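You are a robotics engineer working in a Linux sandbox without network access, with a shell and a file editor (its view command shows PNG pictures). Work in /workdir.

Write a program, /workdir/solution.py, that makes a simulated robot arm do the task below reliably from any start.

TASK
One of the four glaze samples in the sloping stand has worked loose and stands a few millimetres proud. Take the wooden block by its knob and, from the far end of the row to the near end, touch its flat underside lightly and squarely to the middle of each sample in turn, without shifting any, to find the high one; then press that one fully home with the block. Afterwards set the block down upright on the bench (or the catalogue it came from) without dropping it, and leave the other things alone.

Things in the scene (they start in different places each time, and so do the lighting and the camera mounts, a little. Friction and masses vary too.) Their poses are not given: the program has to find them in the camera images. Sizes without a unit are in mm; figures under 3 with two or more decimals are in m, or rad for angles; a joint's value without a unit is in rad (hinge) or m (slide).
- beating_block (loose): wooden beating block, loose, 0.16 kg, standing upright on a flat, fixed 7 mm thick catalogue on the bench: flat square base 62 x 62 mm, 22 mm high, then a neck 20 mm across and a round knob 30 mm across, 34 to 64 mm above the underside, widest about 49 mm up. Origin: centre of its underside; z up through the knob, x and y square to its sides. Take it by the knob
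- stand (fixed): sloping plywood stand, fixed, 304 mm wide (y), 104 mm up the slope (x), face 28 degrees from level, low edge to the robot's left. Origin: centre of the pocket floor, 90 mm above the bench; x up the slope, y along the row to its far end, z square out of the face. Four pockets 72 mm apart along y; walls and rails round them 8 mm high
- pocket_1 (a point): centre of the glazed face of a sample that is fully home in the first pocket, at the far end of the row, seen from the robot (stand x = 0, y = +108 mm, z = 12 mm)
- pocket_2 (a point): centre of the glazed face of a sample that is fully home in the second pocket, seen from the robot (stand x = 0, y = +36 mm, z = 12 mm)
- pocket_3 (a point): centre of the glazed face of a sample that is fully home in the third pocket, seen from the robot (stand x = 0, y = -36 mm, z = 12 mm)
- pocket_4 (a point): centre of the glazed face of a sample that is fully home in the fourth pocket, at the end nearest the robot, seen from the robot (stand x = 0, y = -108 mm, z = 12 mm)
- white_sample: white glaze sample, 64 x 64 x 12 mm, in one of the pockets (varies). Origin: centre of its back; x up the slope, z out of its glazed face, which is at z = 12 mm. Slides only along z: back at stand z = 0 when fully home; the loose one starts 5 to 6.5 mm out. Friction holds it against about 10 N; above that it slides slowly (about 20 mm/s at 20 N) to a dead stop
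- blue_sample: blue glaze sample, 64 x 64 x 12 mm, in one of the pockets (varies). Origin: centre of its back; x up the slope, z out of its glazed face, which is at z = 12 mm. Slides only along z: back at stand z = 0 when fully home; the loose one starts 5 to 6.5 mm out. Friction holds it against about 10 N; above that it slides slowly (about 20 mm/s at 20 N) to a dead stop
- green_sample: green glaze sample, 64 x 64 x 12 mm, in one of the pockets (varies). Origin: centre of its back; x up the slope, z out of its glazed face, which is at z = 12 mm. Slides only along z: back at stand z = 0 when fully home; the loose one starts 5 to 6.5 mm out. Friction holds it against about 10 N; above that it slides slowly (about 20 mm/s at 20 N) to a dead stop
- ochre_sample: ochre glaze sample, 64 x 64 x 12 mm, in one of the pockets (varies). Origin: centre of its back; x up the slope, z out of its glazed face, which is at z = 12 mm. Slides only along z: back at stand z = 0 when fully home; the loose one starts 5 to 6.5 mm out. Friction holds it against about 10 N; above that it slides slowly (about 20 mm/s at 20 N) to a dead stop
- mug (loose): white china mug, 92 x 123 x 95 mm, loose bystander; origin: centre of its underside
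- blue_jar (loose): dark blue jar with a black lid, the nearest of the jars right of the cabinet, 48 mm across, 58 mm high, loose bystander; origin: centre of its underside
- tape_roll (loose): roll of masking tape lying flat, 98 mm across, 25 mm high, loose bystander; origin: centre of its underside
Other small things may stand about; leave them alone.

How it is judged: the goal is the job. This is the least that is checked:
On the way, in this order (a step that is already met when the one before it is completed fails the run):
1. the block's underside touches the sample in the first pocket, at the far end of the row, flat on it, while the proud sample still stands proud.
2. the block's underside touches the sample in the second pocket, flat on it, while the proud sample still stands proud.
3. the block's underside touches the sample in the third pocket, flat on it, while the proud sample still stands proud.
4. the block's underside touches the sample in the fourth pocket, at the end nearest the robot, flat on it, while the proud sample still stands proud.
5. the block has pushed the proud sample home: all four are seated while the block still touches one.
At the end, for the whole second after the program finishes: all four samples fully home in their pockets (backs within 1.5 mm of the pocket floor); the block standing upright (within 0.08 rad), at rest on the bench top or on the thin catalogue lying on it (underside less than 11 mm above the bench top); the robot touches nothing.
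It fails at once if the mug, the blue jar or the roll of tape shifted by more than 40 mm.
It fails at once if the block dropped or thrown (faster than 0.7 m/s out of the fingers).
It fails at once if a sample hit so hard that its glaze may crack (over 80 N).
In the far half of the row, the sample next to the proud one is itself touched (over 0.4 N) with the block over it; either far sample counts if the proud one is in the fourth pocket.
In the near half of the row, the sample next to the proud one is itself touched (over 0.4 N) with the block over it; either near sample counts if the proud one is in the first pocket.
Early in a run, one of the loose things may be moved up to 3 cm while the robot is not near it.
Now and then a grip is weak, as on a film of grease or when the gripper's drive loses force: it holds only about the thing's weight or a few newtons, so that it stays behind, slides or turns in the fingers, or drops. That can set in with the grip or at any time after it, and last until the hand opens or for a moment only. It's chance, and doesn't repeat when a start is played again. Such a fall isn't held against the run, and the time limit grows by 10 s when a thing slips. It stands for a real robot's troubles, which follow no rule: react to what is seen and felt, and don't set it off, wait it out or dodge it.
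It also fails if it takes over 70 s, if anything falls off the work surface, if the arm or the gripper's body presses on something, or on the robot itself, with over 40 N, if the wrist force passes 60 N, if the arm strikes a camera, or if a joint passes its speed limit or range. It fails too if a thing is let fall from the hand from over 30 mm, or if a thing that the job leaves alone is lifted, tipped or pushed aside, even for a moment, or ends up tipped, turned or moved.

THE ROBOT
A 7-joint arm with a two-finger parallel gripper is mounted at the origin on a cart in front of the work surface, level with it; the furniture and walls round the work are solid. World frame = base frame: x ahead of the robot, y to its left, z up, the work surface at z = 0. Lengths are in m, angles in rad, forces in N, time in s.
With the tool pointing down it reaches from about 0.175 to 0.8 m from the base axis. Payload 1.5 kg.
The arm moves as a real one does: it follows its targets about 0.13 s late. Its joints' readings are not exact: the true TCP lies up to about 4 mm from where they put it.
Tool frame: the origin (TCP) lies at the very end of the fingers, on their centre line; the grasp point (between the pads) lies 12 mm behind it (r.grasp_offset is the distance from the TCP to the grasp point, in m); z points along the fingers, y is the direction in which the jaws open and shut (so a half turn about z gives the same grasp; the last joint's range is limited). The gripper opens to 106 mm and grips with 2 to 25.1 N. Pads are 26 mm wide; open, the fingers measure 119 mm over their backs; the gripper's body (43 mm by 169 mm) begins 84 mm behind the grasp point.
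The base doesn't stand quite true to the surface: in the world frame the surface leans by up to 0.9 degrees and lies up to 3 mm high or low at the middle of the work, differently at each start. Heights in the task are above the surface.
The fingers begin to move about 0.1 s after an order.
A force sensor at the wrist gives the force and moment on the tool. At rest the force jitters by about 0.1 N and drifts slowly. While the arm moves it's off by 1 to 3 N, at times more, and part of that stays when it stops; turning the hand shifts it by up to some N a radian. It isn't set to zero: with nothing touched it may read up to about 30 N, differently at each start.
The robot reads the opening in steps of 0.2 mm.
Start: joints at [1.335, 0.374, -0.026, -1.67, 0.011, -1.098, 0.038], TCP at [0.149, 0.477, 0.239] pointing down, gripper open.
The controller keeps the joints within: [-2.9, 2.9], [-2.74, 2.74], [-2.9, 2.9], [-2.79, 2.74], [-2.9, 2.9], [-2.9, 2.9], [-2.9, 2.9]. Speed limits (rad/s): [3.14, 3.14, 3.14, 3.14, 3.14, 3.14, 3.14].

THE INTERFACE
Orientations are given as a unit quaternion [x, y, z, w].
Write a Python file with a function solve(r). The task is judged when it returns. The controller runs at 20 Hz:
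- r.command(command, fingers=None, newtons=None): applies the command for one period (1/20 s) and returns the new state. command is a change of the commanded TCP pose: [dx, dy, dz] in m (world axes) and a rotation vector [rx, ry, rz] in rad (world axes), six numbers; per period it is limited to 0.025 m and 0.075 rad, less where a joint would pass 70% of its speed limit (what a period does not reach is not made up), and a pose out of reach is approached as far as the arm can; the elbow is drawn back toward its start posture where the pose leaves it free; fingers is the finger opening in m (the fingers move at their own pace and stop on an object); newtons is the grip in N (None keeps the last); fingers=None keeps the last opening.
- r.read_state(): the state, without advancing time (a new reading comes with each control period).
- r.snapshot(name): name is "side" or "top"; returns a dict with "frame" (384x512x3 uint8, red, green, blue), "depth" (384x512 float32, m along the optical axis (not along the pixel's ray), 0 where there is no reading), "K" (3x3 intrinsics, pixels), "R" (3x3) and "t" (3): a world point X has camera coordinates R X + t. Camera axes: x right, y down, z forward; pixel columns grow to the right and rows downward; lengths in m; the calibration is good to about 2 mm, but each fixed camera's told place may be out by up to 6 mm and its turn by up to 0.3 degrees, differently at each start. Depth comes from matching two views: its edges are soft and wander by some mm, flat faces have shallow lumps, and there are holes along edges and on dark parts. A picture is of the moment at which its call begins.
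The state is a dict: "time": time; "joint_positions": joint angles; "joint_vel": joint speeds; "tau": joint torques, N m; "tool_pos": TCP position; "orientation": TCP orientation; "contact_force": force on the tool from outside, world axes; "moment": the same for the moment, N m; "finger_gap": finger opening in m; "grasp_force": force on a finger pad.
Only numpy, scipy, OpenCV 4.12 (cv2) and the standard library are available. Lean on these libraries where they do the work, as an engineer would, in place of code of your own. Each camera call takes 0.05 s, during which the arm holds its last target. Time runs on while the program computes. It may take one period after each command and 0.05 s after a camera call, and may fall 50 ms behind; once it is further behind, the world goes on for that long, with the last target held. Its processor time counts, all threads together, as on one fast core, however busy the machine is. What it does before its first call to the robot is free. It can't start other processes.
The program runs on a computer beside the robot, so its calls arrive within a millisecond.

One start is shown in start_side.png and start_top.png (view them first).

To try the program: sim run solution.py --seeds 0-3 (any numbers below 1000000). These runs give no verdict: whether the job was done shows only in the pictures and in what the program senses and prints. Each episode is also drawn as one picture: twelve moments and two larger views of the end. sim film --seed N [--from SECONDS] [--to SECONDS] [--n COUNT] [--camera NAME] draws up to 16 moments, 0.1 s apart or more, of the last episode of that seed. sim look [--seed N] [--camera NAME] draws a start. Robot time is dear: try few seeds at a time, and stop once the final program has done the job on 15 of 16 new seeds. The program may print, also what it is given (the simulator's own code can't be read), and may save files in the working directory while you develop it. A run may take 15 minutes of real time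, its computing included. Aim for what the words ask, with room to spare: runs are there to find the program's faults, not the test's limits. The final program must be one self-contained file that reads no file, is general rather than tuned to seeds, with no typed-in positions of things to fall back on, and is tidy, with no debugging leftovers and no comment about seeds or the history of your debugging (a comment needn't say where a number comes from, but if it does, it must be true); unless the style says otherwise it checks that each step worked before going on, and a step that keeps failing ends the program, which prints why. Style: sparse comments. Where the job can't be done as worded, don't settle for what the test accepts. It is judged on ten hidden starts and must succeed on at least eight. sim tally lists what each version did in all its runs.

View /workdir/start_side.png

View /workdir/start_top.png

```bash
cd /workdir; ls -la; sim --help; sim run --help; sim look --help; sim film --help; nproc; python3 -c "import matplotlib; print(matplotlib.__version__)"
```

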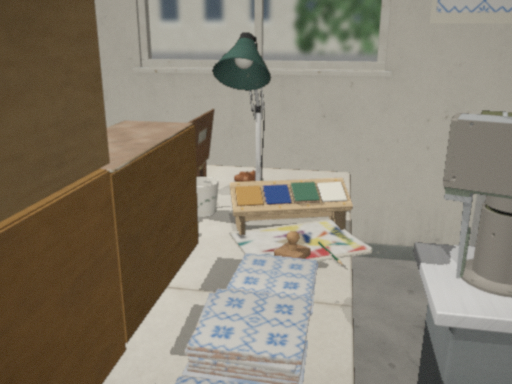

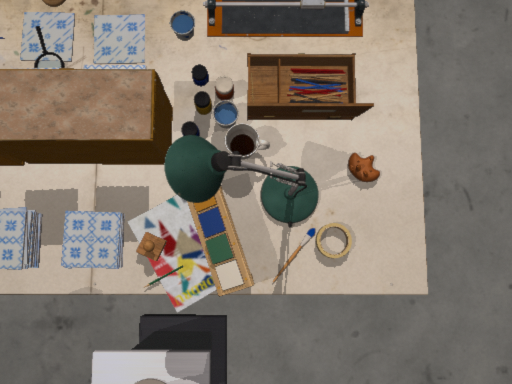

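```text
total 536
drwxr-xr-x  3 agent agent   4096 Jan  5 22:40 .
drwxr-xr-x 23 root  root    4096 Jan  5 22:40 ..
drwxr-xr-x  2 agent agent   4096 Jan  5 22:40 pics
-rw-r--r--  1 agent agent 275980 Jan  1  1970 start_side.png
-rw-r--r--  1 agent agent 256941 Jan  1  1970 start_top.png
usage: sim [-h] {run,look,film,tally} ...

positional arguments:
  {run,look,film,tally}

options:
  -h, --help            show this help message and exit
usage: sim run [-h] [--seeds SEEDS] [--film] program

positional arguments:
  program

options:
  -h, --help     show this help message and exit
  --seeds SEEDS
  --film
usage: sim look [-h] [--seed SEED] [--camera CAMERA]

options:
  -h, --help       show this help message and exit
  --seed SEED
  --camera CAMERA
usage: sim film [-h] [--seed SEED] [--from START] [--to STOP] [--n N]
                [--camera CAMERA]

options:
  -h, --help       show this help message and exit
  --seed SEED
  --from START
  --to STOP
  --n N
  --camera CAMERA
4
Traceback (most recent call last):
  File "<string>", line 1, in <module>
    import matplotlib; print(matplotlib.__version__)
    ^^^^^^^^^^^^^^^^^
ModuleNotFoundError: No module named 'matplotlib'
```

```bash
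cd /workdir; mkdir -p d; cat > cap.py <<'E'
import numpy as np, pickle, time
def solve(r):
    s=r.read_state(); print(s, r.grasp_offset, dir(r))
    o={'s':s,'side':[r.snapshot('side') for i in range(3)],'top':[r.snapshot('top') for i in range(3)]}
    pickle.dump(o,open('d/cap_%d.pkl'%(time.time()*1000),'wb'))
E
time sim run cap.py --seeds 0-5; ls d pics
```

```text
seed 0: ran (1.6 s)
  peaks (forces smoothed over 0.04 s; joint_speed as a share of its limit): {'wrist_N': 0.08, 'joint_speed': 0.0}
  printed:
    {'time': 0.0, 'joint_positions': array([ 1.33535498,  0.37382027, -0.02516949, -1.67672732,  0.01271066,
           -1.09853242,  0.03781901]), 'joint_vel': array([-0.00460102, -0.00157213, -0.00441947, -0.00083452,  0.00063603,
            0.00449833,  0.00042021]), 'tau': array([-8.45566928e-03, -2.61344422e+01, -1.71148447e+00,  9.17832769e+00,
           -6.46988673e-01,  1.63476849e-02,  1.05982329e-02]), 'tool_pos': array([0.14716469, 0.47422583, 0.23602202]), 'orientation': array([ 0.80558561,  0.59246705, -0.00352885,  0.00147416]), 'contact_force': array([  7.70158631,  14.78753763, -24.76817351]), 'moment': array([ 0.37054288, -0.46446969, -0.16360272]), 'grasp_force': 0.0, 'finger_gap': 0.10595199999999999} 0.0115 ['Unreachable', '__class__', '__delattr__', '__dict__', '__dir__', '__doc__', '__eq__', '__format__', '__ge__', '__getattribute__', '__getstate__', '__gt__', '__hash__', '__init__', '__init_subclass__', '__le__', '__lt__', '__module__', '__ne__', '__new__', '__reduce__', '__reduce_ex__', '__repr__', '__setattr__', '__sizeof__', '__str__', '__subclasshook__', '__weakref__', 'command', 'grasp_offset', 'read_state', 'snapshot']
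seed 1: ran (1.6 s)
  peaks (forces smoothed over 0.04 s; joint_speed as a share of its limit): {'wrist_N': 0.22, 'joint_speed': 0.0}
  printed:
    {'time': 0.0, 'joint_positions': array([ 1.3355609 ,  0.38064907, -0.02509447, -1.67667838,  0.01277211,
           -1.09840031,  0.03779582]), 'joint_vel': array([-4.51515553e-03,  8.45244901e-03,  3.71192537e-03, -5.15849851e-03,
            4.38202789e-03, -8.00772059e-05,  6.37878376e-04]), 'tau': array([-3.23053654e-01, -2.32969323e+01, -1.78528097e+00,  9.20019617e+00,
           -6.61570691e-01,  5.75065661e-02,  1.05866001e-02]), 'tool_pos': array([0.14695079, 0.47399236, 0.23264894]), 'orientation': array([ 0.80549341,  0.59256255, -0.00609234,  0.0035893 ]), 'contact_force': array([  2.1979896 , -14.10802267,  -6.38709534]), 'moment': array([-0.15901935,  0.04210538, -0.16088925]), 'grasp_force': 0.0, 'finger_gap': 0.10595199999999999} 0.0115 ['Unreachable', '__class__', '__delattr__', '__dict__', '__dir__', '__doc__', '__eq__', '__format__', '__ge__', '__getattribute__', '__getstate__', '__gt__', '__hash__', '__init__', '__init_subclass__', '__le__', '__lt__', '__module__', '__ne__', '__new__', '__reduce__', '__reduce_ex__', '__repr__', '__setattr__', '__sizeof__', '__str__', '__subclasshook__', '__weakref__', 'command', 'grasp_offset', 'read_state', 'snapshot']
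seed 2: ran (1.6 s)
  peaks (forces smoothed over 0.04 s; joint_speed as a share of its limit): {'wrist_N': 0.08, 'joint_speed': 0.0}
  printed:
    {'time': 0.0, 'joint_positions': array([ 1.33534287,  0.37382965, -0.02518935, -1.66968771,  0.01270885,
           -1.09854419,  0.03780506]), 'joint_vel': array([-0.0002445 ,  0.00092349, -0.00049706, -0.00107084,  0.00042383,
           -0.00032498,  0.00047728]), 'tau': array([ 6.62954705e-02, -2.62449943e+01, -1.67882923e+00,  1.05248849e+01,
           -6.45503379e-01,  2.98828762e-02, -1.69007637e-03]), 'tool_pos': array([0.14803187, 0.47752064, 0.2383395 ]), 'orientation': array([ 8.05574345e-01,  5.92493734e-01, -7.92489369e-04, -7.22750909e-04]), 'contact_force': array([ -0.57596101,  -5.36729371, -21.2582064 ]), 'moment': array([ 0.17455976,  0.29781108, -0.08097231]), 'grasp_force': 0.0, 'finger_gap': 0.10595199999999999} 0.0115 ['Unreachable', '__class__', '__delattr__', '__dict__', '__dir__', '__doc__', '__eq__', '__format__', '__ge__', '__getattribute__', '__getstate__', '__gt__', '__hash__', '__init__', '__init_subclass__', '__le__', '__lt__', '__module__', '__ne__', '__new__', '__reduce__', '__reduce_ex__', '__repr__', '__setattr__', '__sizeof__', '__str__', '__subclasshook__', '__weakref__', 'command', 'grasp_offset', 'read_state', 'snapshot']
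seed 3: ran (1.6 s)
  peaks (forces smoothed over 0.04 s; joint_speed as a share of its limit): {'wrist_N': 0.24, 'joint_speed': 0.0}
  printed:
    {'time': 0.0, 'joint_positions': array([ 1.33517834,  0.38074912, -0.02540453, -1.67658288,  0.01260108,
           -1.09846658,  0.03780928]), 'joint_vel': array([-0.00049027,  0.01036124,  0.00202841, -0.00950903,  0.00234742,
           -0.00330375,  0.00025725]), 'tau': array([ 3.09699659e-01, -2.36356237e+01, -1.49082998e+00,  9.06980362e+00,
           -6.06738436e-01,  1.32361643e-02,  1.29336506e-02]), 'tool_pos': array([0.1473201 , 0.47387602, 0.23265259]), 'orientation': array([ 0.80567249,  0.59231884, -0.00603607,  0.00371364]), 'contact_force': array([ 6.98303218, -0.00720569,  0.69289537]), 'moment': array([ 0.00294848, -0.09511914, -0.05332253]), 'grasp_force': 0.0, 'finger_gap': 0.10595199999999999} 0.0115 ['Unreachable', '__class__', '__delattr__', '__dict__', '__dir__', '__doc__', '__eq__', '__format__', '__ge__', '__getattribute__', '__getstate__', '__gt__', '__hash__', '__init__', '__init_subclass__', '__le__', '__lt__', '__module__', '__ne__', '__new__', '__reduce__', '__reduce_ex__', '__repr__', '__setattr__', '__sizeof__', '__str__', '__subclasshook__', '__weakref__', 'command', 'grasp_offset', 'read_state', 'snapshot']
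seed 4: ran (1.6 s)
  peaks (forces smoothed over 0.04 s; joint_speed as a share of its limit): {'wrist_N': 0.22, 'joint_speed': 0.0}
  printed:
    {'time': 0.0, 'joint_positions': array([ 1.3355142 ,  0.38064208, -0.0251671 , -1.67666634,  0.01275036,
           -1.09841296,  0.03778337]), 'joint_vel': array([-0.00290199,  0.00737786,  0.00034005, -0.00736139,  0.0026206 ,
           -0.002061  ,  0.00051225]), 'tau': array([-2.35555859e-01, -2.32899721e+01, -1.75092470e+00,  9.19477789e+00,
           -6.66076646e-01,  7.09398454e-02, -4.45995481e-03]), 'tool_pos': array([0.14701129, 0.47396998, 0.23266075]), 'orientation': array([ 0.80552061,  0.59252564, -0.00607544,  0.00360467]), 'contact_force': array([-17.40286516,  -1.47452772,  -5.25319149]), 'moment': array([ 0.02141409,  0.54125183, -0.19220239]), 'grasp_force': 0.0, 'finger_gap': 0.10595199999999999} 0.0115 ['Unreachable', '__class__', '__delattr__', '__dict__', '__dir__', '__doc__', '__eq__', '__format__', '__ge__', '__getattribute__', '__getstate__', '__gt__', '__hash__', '__init__', '__init_subclass__', '__le__', '__lt__', '__module__', '__ne__', '__new__', '__reduce__', '__reduce_ex__', '__repr__', '__setattr__', '__sizeof__', '__str__', '__subclasshook__', '__weakref__', 'command', 'grasp_offset', 'read_state', 'snapshot']
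seed 5: ran (1.6 s)
  peaks (forces smoothed over 0.04 s; joint_speed as a share of its limit): {'wrist_N': 0.24, 'joint_speed': 0.0}
  printed:
    {'time': 0.0, 'joint_positions': array([ 1.33538283,  0.3807802 , -0.02518177, -1.67657217,  0.0126971 ,
           -1.0984463 ,  0.03778082]), 'joint_vel': array([-0.00338102,  0.00608272,  0.00275897, -0.00788941,  0.0034763 ,
           -0.00550914, -0.00151927]), 'tau': array([ 8.46542251e-03, -2.37951092e+01, -1.73756185e+00,  9.03204429e+00,
           -6.49487214e-01, -7.63225641e-03,  1.54396762e-02]), 'tool_pos': array([0.14710166, 0.47397172, 0.23262595]), 'orientation': array([ 0.8055551 ,  0.59247835, -0.00608837,  0.0036502 ]), 'contact_force': array([  3.37766805, -17.3908437 ,  -3.4026854 ]), 'moment': array([-1.02195692, -0.33784483,  0.72399612]), 'grasp_force': 0.0, 'finger_gap': 0.10595199999999999} 0.0115 ['Unreachable', '__class__', '__delattr__', '__dict__', '__dir__', '__doc__', '__eq__', '__format__', '__ge__', '__getattribute__', '__getstate__', '__gt__', '__hash__', '__init__', '__init_subclass__', '__le__', '__lt__', '__module__', '__ne__', '__new__', '__reduce__', '__reduce_ex__', '__repr__', '__setattr__', '__sizeof__', '__str__', '__subclasshook__', '__weakref__', 'command', 'grasp_offset', 'read_state', 'snapshot']
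6 run
d:
cap_1799213885600.pkl
cap_1799213885683.pkl
cap_1799213885693.pkl
cap_1799213885697.pkl
cap_1799213890803.pkl
cap_1799213890939.pkl

pics:

real	0m13.205s
user	0m0.026s
sys	0m0.009s
```

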